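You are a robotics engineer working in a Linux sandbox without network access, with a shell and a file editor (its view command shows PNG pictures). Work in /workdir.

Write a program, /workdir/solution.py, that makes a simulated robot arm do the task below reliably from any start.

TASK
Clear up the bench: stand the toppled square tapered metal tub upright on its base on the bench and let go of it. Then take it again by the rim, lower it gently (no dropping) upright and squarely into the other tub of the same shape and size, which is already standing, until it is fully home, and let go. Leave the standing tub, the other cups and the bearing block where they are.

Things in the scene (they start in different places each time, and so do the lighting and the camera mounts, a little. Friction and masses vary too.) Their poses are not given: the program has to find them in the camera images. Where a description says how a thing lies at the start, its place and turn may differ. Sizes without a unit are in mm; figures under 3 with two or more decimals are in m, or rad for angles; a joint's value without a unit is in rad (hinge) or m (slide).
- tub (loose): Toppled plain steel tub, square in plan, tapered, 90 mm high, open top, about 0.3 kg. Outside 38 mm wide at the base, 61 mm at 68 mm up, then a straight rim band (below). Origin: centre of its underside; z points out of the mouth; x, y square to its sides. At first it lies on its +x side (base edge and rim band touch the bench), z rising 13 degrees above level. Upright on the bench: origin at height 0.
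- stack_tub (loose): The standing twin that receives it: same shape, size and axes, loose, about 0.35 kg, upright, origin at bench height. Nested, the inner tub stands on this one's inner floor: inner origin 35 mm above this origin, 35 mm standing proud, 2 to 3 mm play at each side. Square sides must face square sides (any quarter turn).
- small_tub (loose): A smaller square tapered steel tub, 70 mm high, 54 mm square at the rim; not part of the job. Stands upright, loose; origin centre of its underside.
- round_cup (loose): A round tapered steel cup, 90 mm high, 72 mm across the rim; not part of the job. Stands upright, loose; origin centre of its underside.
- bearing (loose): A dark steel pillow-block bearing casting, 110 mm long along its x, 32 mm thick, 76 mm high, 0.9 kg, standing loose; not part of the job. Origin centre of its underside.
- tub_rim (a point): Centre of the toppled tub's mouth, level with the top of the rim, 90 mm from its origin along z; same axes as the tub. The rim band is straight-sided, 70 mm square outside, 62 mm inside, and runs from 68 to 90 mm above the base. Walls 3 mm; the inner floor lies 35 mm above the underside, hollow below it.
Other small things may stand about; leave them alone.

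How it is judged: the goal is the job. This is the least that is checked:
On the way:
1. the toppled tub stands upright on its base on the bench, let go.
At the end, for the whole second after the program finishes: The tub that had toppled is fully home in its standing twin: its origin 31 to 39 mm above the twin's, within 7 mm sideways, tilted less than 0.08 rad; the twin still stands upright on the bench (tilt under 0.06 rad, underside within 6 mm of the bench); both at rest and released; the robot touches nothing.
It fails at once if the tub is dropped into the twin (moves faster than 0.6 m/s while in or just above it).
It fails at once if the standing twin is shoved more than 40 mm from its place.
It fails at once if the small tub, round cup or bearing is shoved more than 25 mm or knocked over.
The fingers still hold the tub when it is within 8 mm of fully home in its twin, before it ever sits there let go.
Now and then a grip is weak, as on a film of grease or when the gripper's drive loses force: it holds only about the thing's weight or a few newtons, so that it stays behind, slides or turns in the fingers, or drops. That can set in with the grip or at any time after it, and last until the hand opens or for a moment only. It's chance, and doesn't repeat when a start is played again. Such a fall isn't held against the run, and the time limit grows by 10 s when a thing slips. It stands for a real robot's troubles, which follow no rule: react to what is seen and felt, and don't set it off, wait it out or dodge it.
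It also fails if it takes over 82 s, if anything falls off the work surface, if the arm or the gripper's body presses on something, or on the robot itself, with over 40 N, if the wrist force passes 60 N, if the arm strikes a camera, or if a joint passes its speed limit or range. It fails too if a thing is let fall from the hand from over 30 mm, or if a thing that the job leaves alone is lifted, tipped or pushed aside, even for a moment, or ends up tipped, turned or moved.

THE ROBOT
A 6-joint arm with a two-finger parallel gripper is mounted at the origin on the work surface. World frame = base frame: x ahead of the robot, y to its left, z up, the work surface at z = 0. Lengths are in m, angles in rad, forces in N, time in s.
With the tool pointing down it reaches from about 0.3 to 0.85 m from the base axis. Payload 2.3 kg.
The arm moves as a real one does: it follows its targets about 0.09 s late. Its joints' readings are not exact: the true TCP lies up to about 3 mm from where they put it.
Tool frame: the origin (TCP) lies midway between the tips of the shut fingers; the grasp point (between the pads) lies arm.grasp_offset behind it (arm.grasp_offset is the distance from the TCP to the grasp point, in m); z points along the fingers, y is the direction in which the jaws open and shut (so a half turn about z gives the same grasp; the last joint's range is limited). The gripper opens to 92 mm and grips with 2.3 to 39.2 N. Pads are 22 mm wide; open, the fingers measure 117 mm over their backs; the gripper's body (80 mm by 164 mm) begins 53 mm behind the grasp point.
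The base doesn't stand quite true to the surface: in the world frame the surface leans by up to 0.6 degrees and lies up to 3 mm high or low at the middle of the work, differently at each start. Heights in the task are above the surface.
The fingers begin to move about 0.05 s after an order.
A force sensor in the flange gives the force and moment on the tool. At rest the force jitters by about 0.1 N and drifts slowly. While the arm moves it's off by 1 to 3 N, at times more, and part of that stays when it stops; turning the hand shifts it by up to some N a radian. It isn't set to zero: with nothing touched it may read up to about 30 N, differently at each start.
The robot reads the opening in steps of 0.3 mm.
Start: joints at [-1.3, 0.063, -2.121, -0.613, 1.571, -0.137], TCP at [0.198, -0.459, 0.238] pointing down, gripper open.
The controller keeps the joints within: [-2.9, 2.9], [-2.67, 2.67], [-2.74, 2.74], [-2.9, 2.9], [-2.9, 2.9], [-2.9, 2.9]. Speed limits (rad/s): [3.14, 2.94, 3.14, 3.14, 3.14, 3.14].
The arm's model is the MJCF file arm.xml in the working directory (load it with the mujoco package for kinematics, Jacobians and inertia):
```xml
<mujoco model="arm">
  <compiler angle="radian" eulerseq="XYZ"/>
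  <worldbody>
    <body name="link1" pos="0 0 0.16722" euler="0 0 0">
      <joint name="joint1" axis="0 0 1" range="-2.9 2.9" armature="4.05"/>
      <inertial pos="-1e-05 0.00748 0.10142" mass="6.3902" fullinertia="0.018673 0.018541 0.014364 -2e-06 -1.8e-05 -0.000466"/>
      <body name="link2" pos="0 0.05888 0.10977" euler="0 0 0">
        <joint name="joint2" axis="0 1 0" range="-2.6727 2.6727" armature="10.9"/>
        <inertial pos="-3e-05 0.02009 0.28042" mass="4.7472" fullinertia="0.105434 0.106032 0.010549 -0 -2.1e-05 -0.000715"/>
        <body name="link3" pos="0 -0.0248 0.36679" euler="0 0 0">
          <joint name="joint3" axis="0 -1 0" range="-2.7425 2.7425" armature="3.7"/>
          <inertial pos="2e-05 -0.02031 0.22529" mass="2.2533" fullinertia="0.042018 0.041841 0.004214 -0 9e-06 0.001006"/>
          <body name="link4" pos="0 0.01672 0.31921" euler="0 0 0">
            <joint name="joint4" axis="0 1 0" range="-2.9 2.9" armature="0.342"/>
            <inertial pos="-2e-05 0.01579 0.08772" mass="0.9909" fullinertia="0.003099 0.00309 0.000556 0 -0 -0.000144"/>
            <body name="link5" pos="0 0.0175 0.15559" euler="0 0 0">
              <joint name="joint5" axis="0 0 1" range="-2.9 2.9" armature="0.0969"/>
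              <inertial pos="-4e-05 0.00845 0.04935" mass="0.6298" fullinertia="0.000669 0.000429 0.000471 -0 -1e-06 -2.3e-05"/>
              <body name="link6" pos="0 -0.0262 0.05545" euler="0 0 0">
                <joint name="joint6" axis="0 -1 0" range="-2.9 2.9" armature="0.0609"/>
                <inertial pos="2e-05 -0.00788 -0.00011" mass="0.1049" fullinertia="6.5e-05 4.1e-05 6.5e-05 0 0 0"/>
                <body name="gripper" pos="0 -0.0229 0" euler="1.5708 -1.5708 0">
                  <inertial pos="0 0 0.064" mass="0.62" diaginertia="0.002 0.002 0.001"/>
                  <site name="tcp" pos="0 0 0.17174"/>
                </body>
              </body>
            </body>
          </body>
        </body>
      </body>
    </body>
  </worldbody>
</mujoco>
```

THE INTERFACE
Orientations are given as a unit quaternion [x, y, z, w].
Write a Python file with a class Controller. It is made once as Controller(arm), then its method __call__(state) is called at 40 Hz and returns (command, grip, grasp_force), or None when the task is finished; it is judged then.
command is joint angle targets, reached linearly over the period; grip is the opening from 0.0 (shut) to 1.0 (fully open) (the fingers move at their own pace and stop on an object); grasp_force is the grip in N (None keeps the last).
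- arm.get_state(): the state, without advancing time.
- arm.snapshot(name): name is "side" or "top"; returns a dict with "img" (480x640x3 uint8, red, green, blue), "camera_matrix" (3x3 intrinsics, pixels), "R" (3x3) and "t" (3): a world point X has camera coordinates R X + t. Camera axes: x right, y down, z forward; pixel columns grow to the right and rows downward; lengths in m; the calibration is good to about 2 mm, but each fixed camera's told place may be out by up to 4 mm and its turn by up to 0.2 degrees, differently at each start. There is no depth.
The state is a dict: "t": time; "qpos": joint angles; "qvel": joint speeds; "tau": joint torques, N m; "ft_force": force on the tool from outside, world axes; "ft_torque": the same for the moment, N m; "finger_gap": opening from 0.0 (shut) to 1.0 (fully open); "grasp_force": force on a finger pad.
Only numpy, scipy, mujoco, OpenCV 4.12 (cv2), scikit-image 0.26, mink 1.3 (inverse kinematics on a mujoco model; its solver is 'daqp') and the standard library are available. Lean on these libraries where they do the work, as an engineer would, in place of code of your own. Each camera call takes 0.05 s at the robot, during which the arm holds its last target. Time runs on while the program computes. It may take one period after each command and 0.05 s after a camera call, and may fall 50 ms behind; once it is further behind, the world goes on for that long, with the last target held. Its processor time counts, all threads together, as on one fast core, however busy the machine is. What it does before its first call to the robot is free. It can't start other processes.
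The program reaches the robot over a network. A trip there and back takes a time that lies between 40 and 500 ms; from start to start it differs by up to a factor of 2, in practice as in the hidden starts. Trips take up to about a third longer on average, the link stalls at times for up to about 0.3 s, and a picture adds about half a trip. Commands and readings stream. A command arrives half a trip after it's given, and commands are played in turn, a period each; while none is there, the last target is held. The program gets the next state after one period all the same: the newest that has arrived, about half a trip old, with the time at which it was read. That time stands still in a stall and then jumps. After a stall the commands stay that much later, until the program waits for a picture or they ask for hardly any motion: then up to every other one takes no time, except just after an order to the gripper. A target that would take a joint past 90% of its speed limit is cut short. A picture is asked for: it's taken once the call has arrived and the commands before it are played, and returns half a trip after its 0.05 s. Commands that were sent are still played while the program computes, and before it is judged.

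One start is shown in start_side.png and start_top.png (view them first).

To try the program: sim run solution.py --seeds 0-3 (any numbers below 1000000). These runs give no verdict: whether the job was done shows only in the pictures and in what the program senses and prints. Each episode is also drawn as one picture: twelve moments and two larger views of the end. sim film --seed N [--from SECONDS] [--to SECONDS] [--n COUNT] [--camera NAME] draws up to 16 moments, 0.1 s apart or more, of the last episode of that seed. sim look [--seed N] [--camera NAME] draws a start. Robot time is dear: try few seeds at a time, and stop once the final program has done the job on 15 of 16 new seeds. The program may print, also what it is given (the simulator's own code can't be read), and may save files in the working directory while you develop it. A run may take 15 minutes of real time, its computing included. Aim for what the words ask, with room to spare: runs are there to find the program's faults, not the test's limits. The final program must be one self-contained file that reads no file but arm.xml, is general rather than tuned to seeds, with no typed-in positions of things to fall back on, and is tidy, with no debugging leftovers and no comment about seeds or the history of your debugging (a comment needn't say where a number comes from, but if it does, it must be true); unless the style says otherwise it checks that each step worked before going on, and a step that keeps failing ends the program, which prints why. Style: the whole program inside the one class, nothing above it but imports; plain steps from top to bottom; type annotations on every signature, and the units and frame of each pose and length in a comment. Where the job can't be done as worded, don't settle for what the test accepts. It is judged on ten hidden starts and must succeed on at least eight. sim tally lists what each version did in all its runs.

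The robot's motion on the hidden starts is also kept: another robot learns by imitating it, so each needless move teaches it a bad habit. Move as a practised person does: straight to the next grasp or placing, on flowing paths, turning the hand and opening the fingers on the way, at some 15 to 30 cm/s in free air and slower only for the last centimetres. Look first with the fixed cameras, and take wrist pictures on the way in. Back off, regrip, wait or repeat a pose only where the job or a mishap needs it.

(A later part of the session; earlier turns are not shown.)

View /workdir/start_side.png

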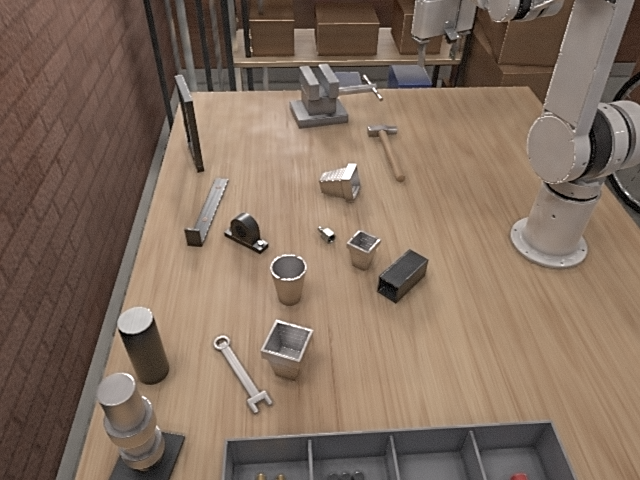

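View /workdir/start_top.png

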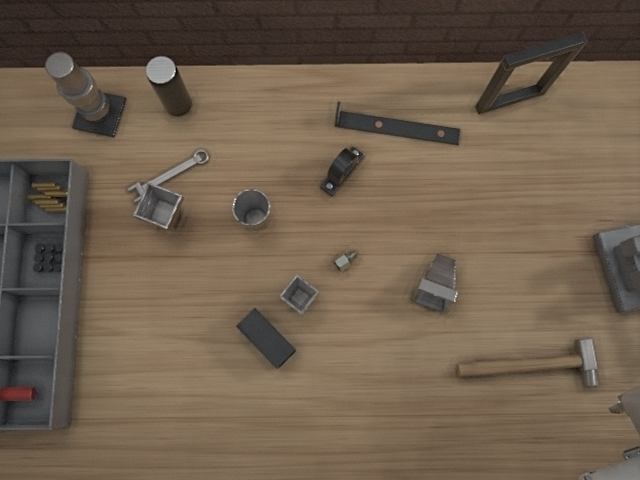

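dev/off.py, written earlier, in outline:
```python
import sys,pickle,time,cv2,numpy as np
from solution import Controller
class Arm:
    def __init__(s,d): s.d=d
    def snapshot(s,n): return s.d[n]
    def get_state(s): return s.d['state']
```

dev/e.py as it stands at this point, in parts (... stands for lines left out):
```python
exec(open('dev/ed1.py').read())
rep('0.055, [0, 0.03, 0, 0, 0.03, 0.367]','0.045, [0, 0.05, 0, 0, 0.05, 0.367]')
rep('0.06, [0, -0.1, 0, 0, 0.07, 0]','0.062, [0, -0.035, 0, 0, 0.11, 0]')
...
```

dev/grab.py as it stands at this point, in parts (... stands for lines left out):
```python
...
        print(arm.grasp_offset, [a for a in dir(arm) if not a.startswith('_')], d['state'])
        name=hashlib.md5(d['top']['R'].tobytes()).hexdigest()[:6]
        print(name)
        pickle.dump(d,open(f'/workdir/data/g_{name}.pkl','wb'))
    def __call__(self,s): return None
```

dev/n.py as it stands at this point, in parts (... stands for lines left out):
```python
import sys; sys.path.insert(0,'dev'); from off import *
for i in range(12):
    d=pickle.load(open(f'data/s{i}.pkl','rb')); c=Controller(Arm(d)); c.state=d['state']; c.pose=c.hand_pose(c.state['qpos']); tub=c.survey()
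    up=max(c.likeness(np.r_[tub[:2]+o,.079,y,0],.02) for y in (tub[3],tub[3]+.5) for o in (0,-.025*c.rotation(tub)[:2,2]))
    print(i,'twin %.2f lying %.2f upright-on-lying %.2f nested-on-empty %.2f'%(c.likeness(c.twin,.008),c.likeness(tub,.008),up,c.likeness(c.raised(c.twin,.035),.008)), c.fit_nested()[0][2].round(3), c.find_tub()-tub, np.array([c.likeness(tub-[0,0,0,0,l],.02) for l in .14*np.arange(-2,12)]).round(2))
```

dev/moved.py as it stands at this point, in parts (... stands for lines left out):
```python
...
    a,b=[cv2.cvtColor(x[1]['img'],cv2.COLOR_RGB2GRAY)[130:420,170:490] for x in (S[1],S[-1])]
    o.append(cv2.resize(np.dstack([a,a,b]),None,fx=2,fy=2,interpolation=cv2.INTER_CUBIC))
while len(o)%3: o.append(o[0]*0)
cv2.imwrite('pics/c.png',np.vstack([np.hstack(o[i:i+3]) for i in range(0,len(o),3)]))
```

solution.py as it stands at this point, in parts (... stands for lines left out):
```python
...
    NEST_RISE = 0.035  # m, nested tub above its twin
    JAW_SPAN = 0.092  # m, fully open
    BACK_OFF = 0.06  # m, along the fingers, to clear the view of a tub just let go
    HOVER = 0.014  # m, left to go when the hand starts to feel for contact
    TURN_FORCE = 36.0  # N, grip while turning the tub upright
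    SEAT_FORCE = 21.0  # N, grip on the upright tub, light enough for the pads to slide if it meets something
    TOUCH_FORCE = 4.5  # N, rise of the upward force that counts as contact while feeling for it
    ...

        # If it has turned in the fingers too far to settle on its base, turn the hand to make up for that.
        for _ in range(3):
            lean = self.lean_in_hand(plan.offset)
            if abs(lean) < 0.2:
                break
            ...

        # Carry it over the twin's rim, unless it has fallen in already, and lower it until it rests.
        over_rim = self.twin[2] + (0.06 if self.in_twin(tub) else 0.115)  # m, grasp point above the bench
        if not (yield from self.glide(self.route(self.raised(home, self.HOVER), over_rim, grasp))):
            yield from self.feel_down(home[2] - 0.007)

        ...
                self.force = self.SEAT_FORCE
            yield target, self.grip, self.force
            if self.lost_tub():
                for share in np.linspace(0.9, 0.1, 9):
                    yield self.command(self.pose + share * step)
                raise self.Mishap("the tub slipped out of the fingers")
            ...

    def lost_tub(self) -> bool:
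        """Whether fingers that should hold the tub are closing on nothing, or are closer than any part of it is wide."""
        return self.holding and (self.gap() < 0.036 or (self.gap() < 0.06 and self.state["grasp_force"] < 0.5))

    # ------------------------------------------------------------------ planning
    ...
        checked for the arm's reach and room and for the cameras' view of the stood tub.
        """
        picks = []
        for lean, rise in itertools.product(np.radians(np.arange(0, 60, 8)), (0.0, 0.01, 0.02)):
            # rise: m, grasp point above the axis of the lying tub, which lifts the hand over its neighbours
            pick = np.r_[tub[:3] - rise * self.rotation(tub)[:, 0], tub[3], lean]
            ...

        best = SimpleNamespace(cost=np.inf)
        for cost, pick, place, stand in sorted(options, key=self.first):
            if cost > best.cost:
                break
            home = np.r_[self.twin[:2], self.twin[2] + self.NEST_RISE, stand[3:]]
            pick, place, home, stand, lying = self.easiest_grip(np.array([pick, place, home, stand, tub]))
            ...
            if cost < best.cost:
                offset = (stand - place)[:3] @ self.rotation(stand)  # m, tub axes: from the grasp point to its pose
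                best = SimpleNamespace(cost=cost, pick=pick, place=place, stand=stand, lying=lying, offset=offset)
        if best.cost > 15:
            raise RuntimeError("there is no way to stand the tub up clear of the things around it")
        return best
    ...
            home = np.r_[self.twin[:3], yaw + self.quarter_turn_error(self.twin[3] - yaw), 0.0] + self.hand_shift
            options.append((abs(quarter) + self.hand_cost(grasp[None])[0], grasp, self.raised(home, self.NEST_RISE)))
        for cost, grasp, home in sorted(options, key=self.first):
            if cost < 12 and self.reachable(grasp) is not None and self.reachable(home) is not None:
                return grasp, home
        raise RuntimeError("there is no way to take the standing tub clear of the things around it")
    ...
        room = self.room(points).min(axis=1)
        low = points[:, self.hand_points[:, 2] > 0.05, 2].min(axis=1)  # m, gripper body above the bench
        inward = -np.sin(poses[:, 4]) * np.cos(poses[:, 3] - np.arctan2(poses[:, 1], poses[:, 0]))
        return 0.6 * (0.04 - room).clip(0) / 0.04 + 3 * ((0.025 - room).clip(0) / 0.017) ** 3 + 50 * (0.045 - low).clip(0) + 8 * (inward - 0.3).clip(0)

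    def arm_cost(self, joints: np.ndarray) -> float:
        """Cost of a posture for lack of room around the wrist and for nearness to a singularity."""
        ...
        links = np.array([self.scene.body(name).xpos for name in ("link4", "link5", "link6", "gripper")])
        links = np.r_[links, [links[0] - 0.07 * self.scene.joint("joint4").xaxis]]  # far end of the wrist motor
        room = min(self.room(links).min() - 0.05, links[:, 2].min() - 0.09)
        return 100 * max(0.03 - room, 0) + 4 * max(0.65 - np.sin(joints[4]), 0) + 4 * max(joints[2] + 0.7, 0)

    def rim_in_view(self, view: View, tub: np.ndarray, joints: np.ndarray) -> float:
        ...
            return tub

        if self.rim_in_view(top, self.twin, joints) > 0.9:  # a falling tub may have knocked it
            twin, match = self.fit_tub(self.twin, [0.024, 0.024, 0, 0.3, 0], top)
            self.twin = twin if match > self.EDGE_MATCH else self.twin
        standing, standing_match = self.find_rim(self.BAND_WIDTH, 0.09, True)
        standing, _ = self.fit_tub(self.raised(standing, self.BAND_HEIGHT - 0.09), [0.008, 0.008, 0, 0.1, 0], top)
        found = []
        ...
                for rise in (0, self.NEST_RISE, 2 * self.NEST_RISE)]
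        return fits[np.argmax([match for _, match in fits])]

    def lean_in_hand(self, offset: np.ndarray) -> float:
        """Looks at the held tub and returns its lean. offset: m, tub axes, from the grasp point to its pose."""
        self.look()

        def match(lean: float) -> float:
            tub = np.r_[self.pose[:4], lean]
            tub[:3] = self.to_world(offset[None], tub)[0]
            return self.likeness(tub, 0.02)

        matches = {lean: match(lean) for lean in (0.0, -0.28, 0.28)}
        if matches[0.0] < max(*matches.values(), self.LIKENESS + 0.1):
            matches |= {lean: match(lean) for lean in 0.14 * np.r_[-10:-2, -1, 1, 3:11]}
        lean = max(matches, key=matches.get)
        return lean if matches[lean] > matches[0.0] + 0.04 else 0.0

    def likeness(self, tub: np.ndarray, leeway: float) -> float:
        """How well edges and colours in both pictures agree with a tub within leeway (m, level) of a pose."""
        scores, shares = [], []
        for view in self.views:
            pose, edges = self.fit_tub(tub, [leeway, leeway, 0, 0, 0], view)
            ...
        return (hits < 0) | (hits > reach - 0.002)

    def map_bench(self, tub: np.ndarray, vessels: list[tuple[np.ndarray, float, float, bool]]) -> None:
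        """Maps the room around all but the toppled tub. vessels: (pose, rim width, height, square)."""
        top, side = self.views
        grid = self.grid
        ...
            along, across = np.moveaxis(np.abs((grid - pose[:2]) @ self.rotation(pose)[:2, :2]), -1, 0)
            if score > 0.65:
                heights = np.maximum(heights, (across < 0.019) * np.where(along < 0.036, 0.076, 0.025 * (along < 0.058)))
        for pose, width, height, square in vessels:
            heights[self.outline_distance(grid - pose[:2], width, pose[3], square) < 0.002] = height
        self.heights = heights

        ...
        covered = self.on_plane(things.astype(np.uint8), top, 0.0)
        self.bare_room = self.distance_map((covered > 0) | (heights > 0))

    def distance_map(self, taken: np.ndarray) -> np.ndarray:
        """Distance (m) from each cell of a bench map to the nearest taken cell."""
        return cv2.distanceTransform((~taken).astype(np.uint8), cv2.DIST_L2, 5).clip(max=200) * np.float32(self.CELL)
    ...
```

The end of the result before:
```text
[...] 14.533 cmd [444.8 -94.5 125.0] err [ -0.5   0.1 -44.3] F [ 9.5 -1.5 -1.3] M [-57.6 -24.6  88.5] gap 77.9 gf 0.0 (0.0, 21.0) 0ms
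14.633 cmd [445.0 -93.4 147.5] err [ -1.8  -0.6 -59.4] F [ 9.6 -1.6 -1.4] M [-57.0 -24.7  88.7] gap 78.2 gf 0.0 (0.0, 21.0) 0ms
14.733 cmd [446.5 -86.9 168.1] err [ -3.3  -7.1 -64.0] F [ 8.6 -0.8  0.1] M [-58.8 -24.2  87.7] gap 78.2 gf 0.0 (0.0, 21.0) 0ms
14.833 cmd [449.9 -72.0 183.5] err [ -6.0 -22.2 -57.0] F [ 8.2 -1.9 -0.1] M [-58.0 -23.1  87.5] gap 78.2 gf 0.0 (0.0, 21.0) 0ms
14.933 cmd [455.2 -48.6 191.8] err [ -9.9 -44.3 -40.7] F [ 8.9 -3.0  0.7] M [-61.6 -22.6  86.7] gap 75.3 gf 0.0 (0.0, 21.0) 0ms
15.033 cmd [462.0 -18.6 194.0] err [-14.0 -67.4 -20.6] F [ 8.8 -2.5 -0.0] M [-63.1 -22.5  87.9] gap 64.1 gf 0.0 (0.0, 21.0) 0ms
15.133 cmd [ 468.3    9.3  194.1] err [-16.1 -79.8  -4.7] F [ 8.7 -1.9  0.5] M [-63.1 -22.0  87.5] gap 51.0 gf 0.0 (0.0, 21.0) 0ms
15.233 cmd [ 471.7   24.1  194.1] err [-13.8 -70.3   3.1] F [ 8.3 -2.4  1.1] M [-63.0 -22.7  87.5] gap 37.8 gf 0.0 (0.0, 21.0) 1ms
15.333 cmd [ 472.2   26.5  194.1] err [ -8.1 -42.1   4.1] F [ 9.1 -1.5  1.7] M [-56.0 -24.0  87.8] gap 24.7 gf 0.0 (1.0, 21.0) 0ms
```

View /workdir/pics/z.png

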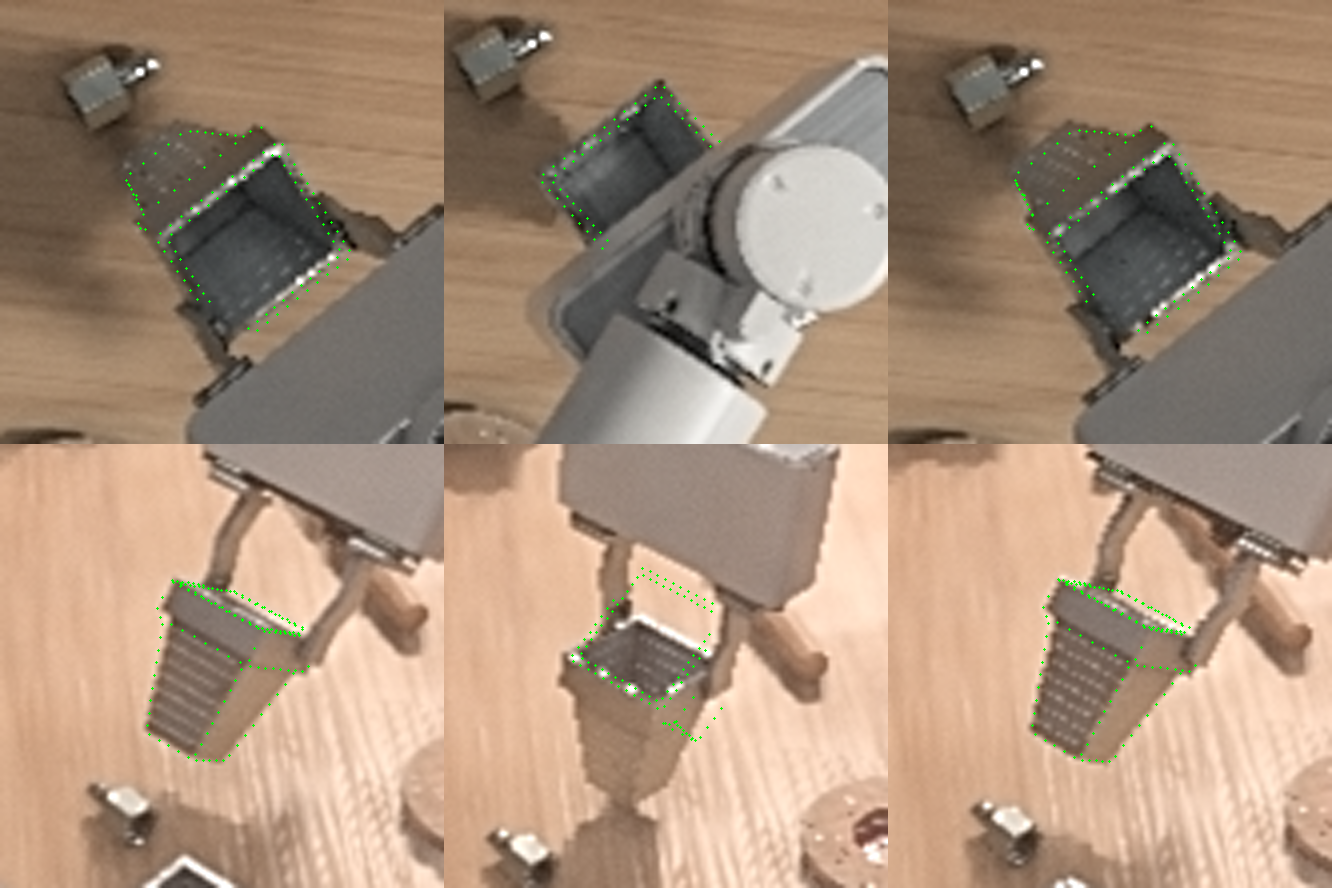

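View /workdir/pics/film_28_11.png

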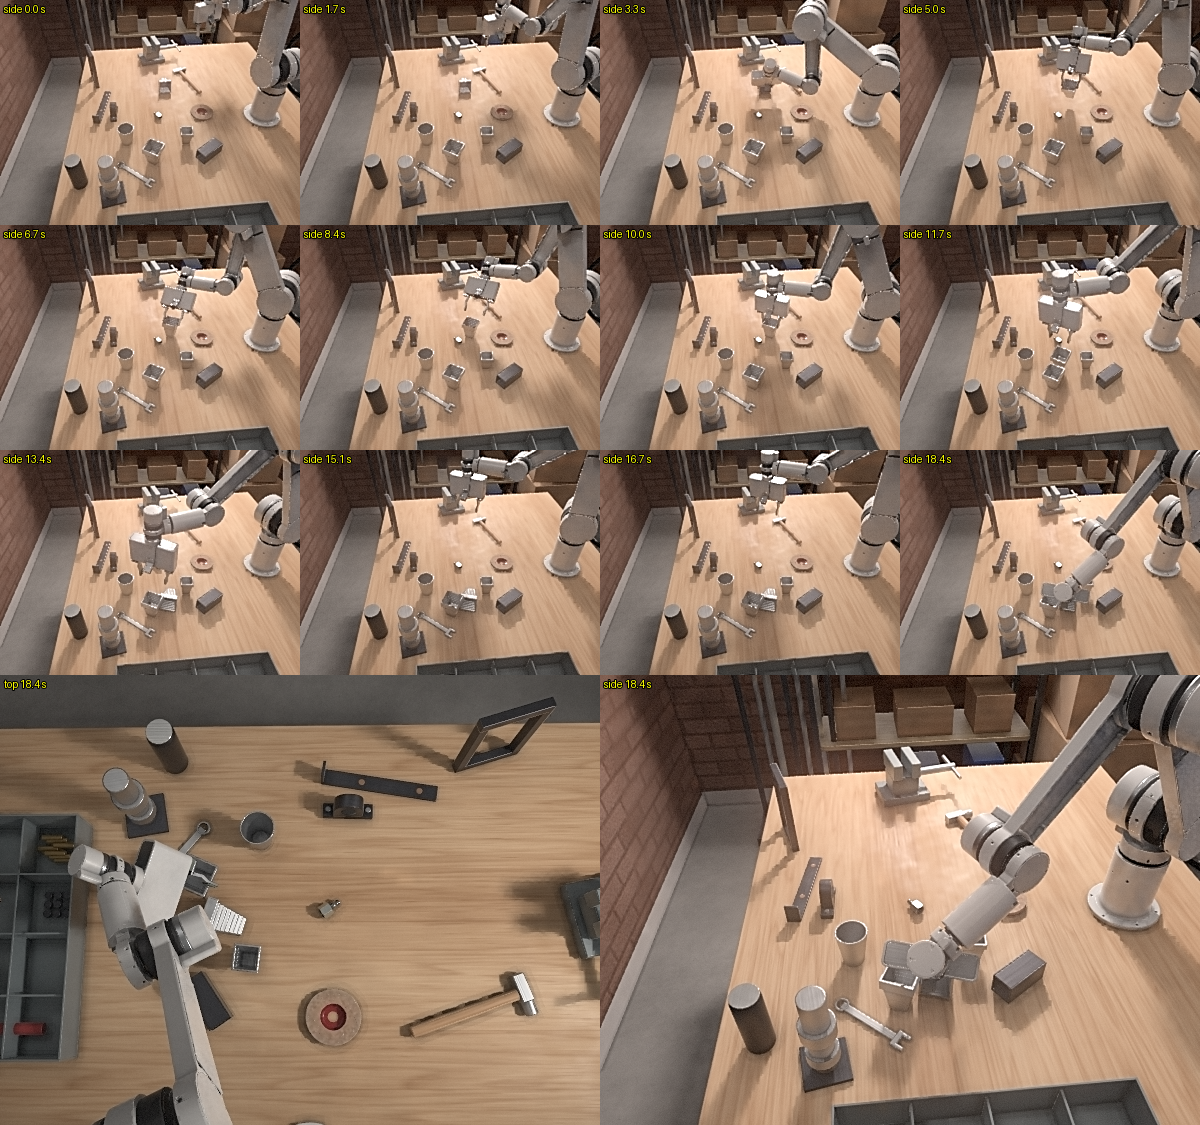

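```bash
cd /workdir; cat > dev/e.py <<'E'
exec(open('dev/ed1.py').read())
repf('lean_in_hand','''
    def lean_in_hand(self, offset: np.ndarray) -> float:
        """Looks at the held tub and returns its lean. offset: m, tub axes, from the grasp point to its pose."""
        self.look()

        def match(lean: float, slide: float) -> tuple[float, float]:
            # slide: m, by which the tub has slipped along its axis
            tub = np.r_[self.pose[:4], lean]
            tub[:3] = self.to_world(offset[None] - [0, 0, slide], tub)[0]
            return self.likeness(tub, 0.02), lean

        matches = [match(lean, 0.0) for lean in (0.0, -0.28, 0.28)]
        upright = matches[0][0]
        if upright < max(max(matches)[0], self.LIKENESS + 0.08):
            matches += [match(lean, slide) for lean in 0.14 * np.arange(-10, 11) for slide in (0.0, 0.017)]
        likeness, lean = max(matches)
        return lean if likeness > max(upright + 0.04, self.LIKENESS) else 0.0
''')
rep("self.gap() < 0.06 and","self.gap() < 0.066 and")
rep("                for share in np.linspace(0.9, 0.1, 9):","                step[2] = max(step[2], 0.0)\n                for share in np.linspace(0.9, 0.1, 9):  # ease to a stop")
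rep("self.route(self.raised(home, self.HOVER), over_rim, grasp)","self.route(self.raised(home, self.NEST_HOVER), over_rim, grasp)")
rep("    HOVER = 0.014  # m, left to go when the hand starts to feel for contact\n","    HOVER = 0.014  # m, left to go when the hand starts to feel for the bench\n    NEST_HOVER = 0.02  # m, the same in the twin, where empty fingers would meet a fallen tub's rim about there\n    LEAST_ROOM = 0.004  # m, between the hand and anything that is to be left alone\n")
rep("+ 8 * (inward - 0.3).clip(0)","+ 8 * (inward - 0.3).clip(0)\n        return np.where((room < self.LEAST_ROOM) | (low < 0.02), np.inf, cost)")
rep("        return 0.6 * (0.04","        cost = 0.6 * (0.04")
rep("            if cost > best.cost:\n","            if cost >= best.cost:\n")
rep("if best.cost > 15:","if best.cost == np.inf:")
rep("if cost < 12 and","if cost < np.inf and")
rep("        return 100 * max(0.03 - room, 0)","        if room < 0:\n            return np.inf\n        return 100 * max(0.03 - room, 0)")
rep("(0.0, 0.01, 0.02))","(0.0, 0.01, 0.02, 0.027))")
# map: twin stamped separately
a=s.index("        for pose, width, height, square in vessels:\n"); b=s.index("    def distance_map")
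s=s[:a]+'''        for pose, width, height, square in vessels[1:]:
            heights[self.outline_distance(grid - pose[:2], width, pose[3], square) < 0.002] = height
        self.heights = heights  # m, of all but the two tubs

        # Wood-coloured things show only by their edges; specks of grain are ignored.
        _, labels, stats, _ = cv2.connectedComponentsWithStats(marked[0])
        things = (stats[:, cv2.CC_STAT_AREA] > 60)[labels] & (labels > 0)
        self.covered = self.on_plane(things.astype(np.uint8), top, 0.0) > 0
        self.map_room()

    def map_room(self) -> None:
        """Distances (m) from each cell to the nearest thing, on and above the bench, with the twin where it now is."""
        on_twin = self.outline_distance(self.grid - self.twin[:2], self.BAND_WIDTH, self.twin[3], True) < 0.002
        heights = np.maximum(self.heights, 0.09 * on_twin)
        self.bare_room = self.distance_map(self.covered | (heights > 0))
        levels = (np.arange(self.MAP_SHAPE[2]) * self.CELL).clip(0.002)
        squares = np.array([self.distance_map(heights > level - 0.001).clip(max=0.1) ** 2 for level in levels])
        nearest = squares.copy()
        for drop in range(1, 18):
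            np.minimum(nearest[drop:], squares[:-drop] + np.float32((drop * self.CELL) ** 2), out=nearest[drop:])
        self.distances = np.sqrt(nearest)

'''+s[b:]
rep("vessels: (pose, rim width, height, square).","vessels: (pose, rim width, height, square), the twin first.")
rep("""            twin, match = self.fit_tub(self.twin, [0.024, 0.024, 0, 0.3, 0], top)
            self.twin = twin if match > self.EDGE_MATCH else self.twin
""","""            twin, _ = self.fit_tub(self.twin, [0.036, 0.036, 0, 0.5, 0], top)
            if self.likeness(twin, 0.004) > self.LIKENESS:
                self.twin = twin
                self.map_room()
""")
open('solution.py','w').write(s)
E
python dev/e.py
cat > dev/grab.py <<'E'
import numpy as np, pickle, hashlib
class Controller:
    def __init__(self, arm):
        d={n:arm.snapshot(n) for n in ("side","top")}
        d['state']=arm.get_state()
        name=hashlib.md5(d['top']['R'].tobytes()).hexdigest()[:6]
        print('log',name)
        pickle.dump(d,open(f'/workdir/data/g_{name}.pkl','wb'))
    def __call__(self,s): return None
E
sim run dev/grab.py --seeds 12-47 > dev/out.txt; python - <<'P'
import re,os
for b in re.split(r'(?m)^seed ',open('dev/out.txt').read())[1:]:
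    m=re.search(r'log (\w+)',b)
    if m: os.replace(f'data/g_{m[1]}.pkl',f'data/s{b.split(":")[0]}.pkl')
P
OMP_NUM_THREADS=1 python dev/off.py 12 48
```

```text
12 T 0.00 0.38 0.11 shift [ 1.556 -5.556] sc 0.49 0.98 tub top-side [-2.222  2.     1.647] 0.38 0.36
    cost 1.80 pick [ 0.588 -0.086  0.037 -2.144 -0.279] place [ 0.475 -0.005  0.079 -1.822  1.061] room [0.025 0.043] h 0.13 d 0.13
13 T 0.00 0.38 0.11 shift [-6.    -6.444] sc 0.51 1.00 tub top-side [-2.222 -4.667 -0.95 ] 0.36 0.45
    cost 3.58 pick [ 0.597 -0.165  0.056 -0.54   0.419] place [ 0.452 -0.114  0.079  1.94  -0.922] room [0.022 0.046] h 0.13 d 0.22
14 T 0.00 0.39 0.13 shift [ 3.556 -3.778] sc 0.50 1.00 tub top-side [-0.222 -1.778 -0.633] 0.40 0.42
    cost 2.30 pick [ 0.489 -0.276  0.046 -0.596 -0.279] place [ 0.484 -0.129  0.079 -0.365  1.061] room [0.029 0.035] h 0.13 d 0.25
15 T 0.00 0.41 0.09 shift [-0.889  1.778] sc 0.50 1.00 tub top-side [ 0.    -4.667 -1.013] 0.35 0.35
    cost 2.28 pick [ 0.514 -0.13   0.037 -0.218 -0.279] place [ 0.43  -0.08   0.079 -1.714  1.061] room [0.044 0.079] h 0.13 d 0.27
16 T 0.00 0.41 0.16 shift [ 5.333 -0.667] sc 0.45 1.00 tub top-side [-1.333  0.667  1.33 ] 0.38 0.38
    cost 1.94 pick [ 0.616 -0.208  0.037 -2.434 -0.419] place [ 0.43  -0.095  0.079 -2.153  0.922] room [0.055 0.056] h 0.13 d 0.22
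17 T 0.00 0.40 0.28 shift [ 1.778 -6.444] sc 0.52 0.99 tub top-side [-1.556 -5.111  2.597] 0.36 0.46
    cost 2.90 pick [ 0.449 -0.356  0.037  0.658 -0.419] place [ 0.535  0.25   0.079 -1.006  0.922] room [0.08  0.044] h 0.13 d 0.13
18 T 0.00 0.40 0.12 shift [-1.111  2.222] sc 0.50 0.99 tub top-side [-0.667  0.     0.   ] 0.41 0.43
    cost 2.74 pick [ 0.52  -0.183  0.037  0.472  0.559] place [ 0.37   0.31   0.079 -1.18  -0.782] room [0.029 0.043] h 0.13 d 0.12
19 T 0.00 0.52 0.04 shift [ 2.222 -4.222] sc 0.50 0.99 tub top-side [-0.444  0.889  0.   ] 0.37 0.39
    cost 1.28 pick [ 0.525 -0.199  0.037 -0.625 -0.279] place [ 0.43  -0.125  0.079 -1.332  1.061] room [0.077 0.064] h 0.13 d 0.13
20 T 0.00 0.41 0.27 shift [2.222 1.333] sc 0.54 0.99 tub top-side [-0.222 -1.778 -0.95 ] 0.29 0.42
    cost 2.66 pick [ 0.432 -0.181  0.037  0.802 -0.559] place [ 0.61  -0.11   0.079 -1.126  0.782] room [0.094 0.059] h 0.13 d 0.23
21 T 0.00 0.50 0.21 shift [-8.667 -4.   ] sc 0.52 0.99 tub top-side [-0.889 -1.556 -0.317] 0.34 0.43
    cost 2.32 pick [ 0.535 -0.197  0.037 -2.207  0.419] place [ 0.46   0.295  0.079 -1.44  -0.922] room [0.088 0.043] h 0.13 d 0.19
22 T 0.00 0.44 0.14 shift [2.889 2.222] sc 0.53 1.00 tub top-side [ 1.111 -1.111  0.253] 0.39 0.40
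    cost 2.67 pick [ 0.552 -0.195  0.037  0.341 -0.279] place [ 0.415 -0.17   0.079 -1.246  1.061] room [0.067 0.088] h 0.13 d 0.34
23 T 0.00 0.44 0.08 shift [-2.222  0.667] sc 0.52 0.99 tub top-side [-1.556  2.    -1.33 ] 0.40 0.42
    cost 2.70 pick [ 0.572 -0.158  0.037 -2.373 -0.419] place [ 0.43  -0.095  0.079 -1.396  0.922] room [0.021 0.044] h 0.13 d 0.35
24 T 0.00 0.39 0.25 shift [ 4.222 -8.222] sc 0.56 1.00 tub top-side [-3.111 -3.111 -2.343] 0.37 0.47
    cost 4.02 pick [ 0.44  -0.317  0.063  1.131 -0.419] place [ 0.492 -0.146  0.079 -0.909  0.922] room [0.019 0.061] h 0.13 d 0.22
25 T 0.00 0.41 0.08 shift [3.111 2.667] sc 0.52 0.89 tub top-side [1.556 1.111 1.647] 0.36 0.36
    cost 1.99 pick [ 0.558 -0.228  0.037  0.384  0.698] place [ 0.61  -0.11   0.079  0.867 -0.642] room [0.076 0.045] h 0.13 d 0.27
26 T 0.00 0.37 0.13 shift [5.333 2.   ] sc 0.49 0.99 tub top-side [-0.222  1.778 -1.33 ] 0.39 0.42
    cost 2.58 pick [ 0.442 -0.314  0.037 -1.119 -0.279] place [ 0.43  -0.14   0.079 -1.971  1.061] room [0.038 0.049] h 0.13 d 0.36
27 T 0.00 0.42 0.21 shift [-7.111  0.667] sc 0.61 0.96 tub top-side [ 0.889 -6.444 -0.633] 0.40 0.45
    cost 3.01 pick [ 0.555 -0.271  0.037 -1.515  0.279] place [ 0.415 -0.14   0.079 -2.225 -1.061] room [0.024 0.04 ] h 0.13 d 0.35
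28 T 0.00 0.38 0.05 shift [-0.889 -0.667] sc 0.51 0.99 tub top-side [1.333 0.    0.317] 0.42 0.45
    cost 2.18 pick [ 0.507 -0.113  0.037 -1.707 -0.279] place [ 0.625 -0.17   0.079 -1.489  1.061] room [0.029 0.045] h 0.13 d 0.31
29 T 0.00 0.38 0.05 shift [0.222 6.889] sc 0.50 1.00 tub top-side [ 3.778  3.778 -0.95 ] 0.43 0.39
    cost 2.03 pick [ 0.414 -0.129  0.037 -1.119 -0.419] place [ 0.625  0.235  0.079 -1.176  0.922] room [0.048 0.032] h 0.13 d 0.12
30 T 0.00 0.35 0.18 shift [8.222 6.   ] sc 0.59 1.00 tub top-side [-0.222  7.556  1.963] 0.35 0.40
    cost 2.68 pick [ 0.558 -0.208  0.037 -0.982  0.559] place [ 0.28   0.34   0.079 -0.241 -0.782] room [0.099 0.04 ] h 0.13 d 0.17
31 T 0.00 0.36 0.19 shift [-6.889 -7.556] sc 0.51 1.00 tub top-side [0.222 0.    0.317] 0.41 0.49
    cost 3.61 pick [ 0.484 -0.149  0.056 -1.242 -0.279] place [ 0.583  0.21   0.079 -0.504  1.061] room [0.022 0.022] h 0.13 d 0.11
32 T 0.00 0.43 0.22 shift [ 1.333 -2.444] sc 0.49 1.00 tub top-side [ 1.111 -0.889  1.013] 0.35 0.40
    cost 2.56 pick [ 0.54  -0.172  0.037 -2.58   0.419] place [ 0.715  0.1    0.079 -1.667 -0.922] room [0.056 0.035] h 0.13 d 0.13
33 T 0.00 0.38 0.06 shift [-2.889  6.444] sc 0.50 1.00 tub top-side [-1.556  2.222  1.963] 0.40 0.35
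    cost 2.30 pick [ 0.562 -0.197  0.037 -2.502 -0.419] place [ 0.43  -0.08   0.079 -1.232  0.922] room [0.046 0.035] h 0.13 d 0.26
34 T 0.00 0.41 0.19 shift [-0.444  4.667] sc 0.58 1.00 tub top-side [ 2.667 -1.556 -0.317] 0.35 0.41
    cost 1.86 pick [ 0.433 -0.176  0.037 -1.798  0.279] place [ 0.625  0.07   0.079 -2.162 -1.061] room [0.1   0.038] h 0.13 d 0.16
35 T 0.00 0.47 0.08 shift [-0.667  6.444] sc 0.52 1.00 tub top-side [2.667 1.556 0.   ] 0.38 0.51
    cost 1.15 pick [ 0.598 -0.241  0.037 -1.653 -0.559] place [ 0.445 -0.155  0.079 -1.892  0.782] room [0.085 0.066] h 0.13 d 0.12
36 T 0.00 0.45 0.14 shift [ 0.222 -1.333] sc 0.54 0.99 tub top-side [ 1.333  2.889 -0.317] 0.41 0.42
    cost 2.95 pick [ 0.455 -0.315  0.037  0.056  0.559] place [ 0.49   0.31   0.079 -1.508 -0.782] room [0.1   0.031] h 0.13 d 0.13
37 T 0.00 0.41 0.21 shift [0.667 0.444] sc 0.55 0.99 tub top-side [-1.111  5.111  0.633] 0.41 0.44
    cost 2.73 pick [ 0.61  -0.257  0.037  0.579 -0.419] place [ 0.475 -0.125  0.079 -0.744  0.922] room [0.022 0.038] h 0.13 d 0.29
38 T 0.00 0.37 0.12 shift [-6.667  1.111] sc 0.50 0.99 tub top-side [ 1.333  0.889 -0.95 ] 0.43 0.43
    cost 1.97 pick [ 0.583 -0.275  0.037  0.222  0.698] place [ 0.46  -0.185  0.079  0.616 -0.642] room [0.086 0.072] h 0.13 d 0.22
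39 T 0.00 0.37 0.10 shift [ 4.    -2.889] sc 0.45 1.00 tub top-side [-0.222 -3.556  0.   ] 0.45 0.39
    cost 1.98 pick [ 0.57  -0.329  0.037 -2.179 -0.559] place [ 0.625 -0.17   0.079 -2.186  0.782] room [0.023 0.077] h 0.13 d 0.21
40 T 0.00 0.37 0.32 shift [3.111 3.556] sc 0.55 0.99 tub top-side [0.889 2.    0.   ] 0.35 0.43
    cost 2.90 pick [ 0.546 -0.341  0.046 -2.091  0.559] place [ 0.636  0.184  0.079 -1.176 -0.782] room [0.06  0.027] h 0.13 d 0.13
41 T 0.00 0.37 0.10 shift [ 0.222 -6.   ] sc 0.49 1.00 tub top-side [1.111 6.222 0.   ] 0.33 0.40
    cost 2.85 pick [ 0.517 -0.064  0.037 -0.697 -0.279] place [ 0.355  0.355  0.079 -0.599  1.061] room [0.037 0.024] h 0.13 d 0.24
42 T 0.00 0.35 0.14 shift [0.    3.333] sc 0.52 0.97 tub top-side [-2.889 -2.667 -2.597] 0.39 0.42
    cost 3.35 pick [ 0.675 -0.19   0.037 -0.684  0.14 ] place [ 0.46  -0.11   0.079  1.384 -1.201] room [0.022 0.058] h 0.13 d 0.30
43 T 0.00 0.37 0.22 shift [ 2.    -5.556] sc 0.55 0.99 tub top-side [0.667 2.667 0.   ] 0.38 0.46
    cost 2.46 pick [ 0.449 -0.248  0.046 -2.039  0.419] place [ 0.583 -0.221  0.079 -1.896 -0.922] room [0.026 0.041] h 0.13 d 0.22
44 T 0.00 0.41 0.15 shift [-0.667  1.111] sc 0.51 1.00 tub top-side [2.222 3.111 0.317] 0.38 0.34
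    cost 2.60 pick [ 0.508 -0.175  0.046  0.411  0.559] place [ 0.467  0.316  0.079 -0.634 -0.782] room [0.025 0.04 ] h 0.13 d 0.13
45 T 0.00 0.43 0.40 shift [2.222 4.889] sc 0.51 0.98 tub top-side [-0.889 -1.556  0.697] 0.39 0.46
    cost 3.28 pick [ 0.579 -0.277  0.037  0.617 -0.419] place [ 0.58  -0.11   0.079 -1.645  0.922] room [0.026 0.045] h 0.13 d 0.26
46 T 0.00 0.42 0.34 shift [3.111 6.667] sc 0.54 1.00 tub top-side [ 1.556  4.444 -0.317] 0.36 0.43
    cost 2.84 pick [ 0.502 -0.293  0.037 -2.121  0.419] place [ 0.34   0.295  0.079 -0.877 -0.922] room [0.053 0.035] h 0.13 d 0.18
47 T 0.00 0.42 0.19 shift [-3.333  4.   ] sc 0.53 1.00 tub top-side [ 2.222 -0.444 -2.28 ] 0.46 0.42
    cost 7.08 pick [ 0.49  -0.338  0.063 -0.692 -0.14 ] place [ 0.469 -0.108  0.079 -0.504  1.201] room [0.007 0.035] h 0.15 d 0.20
```

View /workdir/pics/z.png

```bash
cd /workdir; cat > dev/o2.py <<'E'
import sys; sys.path.insert(0,'dev'); from off import *
o=[]
for i in map(int,sys.argv[1:]):
    d=pickle.load(open(f'data/s{i}.pkl','rb')); c=Controller(Arm(d)); c.state=d['state']; c.pose=c.hand_pose(c.state['qpos']); tub=c.survey(); p=c.plan_standing(tub)
    v=c.views[0]; im=d['top']['img'][...,::-1].copy()
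    for ps,col in((c.to_world(c.hand_points,p.pick),(255,255,255)),(c.to_world(c.hand_points,p.place),(0,255,255)),(c.to_world(c.edge_points,p.stand),(0,0,255))):
        for q in c.project(v,ps): cv2.circle(im,(int(q[0]),int(q[1])),0,col,-1)
    h=cv2.applyColorMap((c.heights*1300).clip(0,255).astype(np.uint8),cv2.COLORMAP_TURBO)[::-1,::-1]
    o.append(np.hstack([im,cv2.resize(h,(320,240),interpolation=0).repeat(2,0).repeat(2,1)[:,320:]]))
cv2.imwrite('pics/c.png',np.vstack([np.hstack(o[i:i+2]) for i in range(0,len(o),2)]))
E
python dev/o2.py 47 24 41 30 31 36 43 18
```

View /workdir/pics/c.png

```text
read_image /workdir/pics/z.png failed: ret.returncode=1, ret.stderr=b'convert: the picture is 1952x4392 pixels; each side may be at most 4096\n'
```

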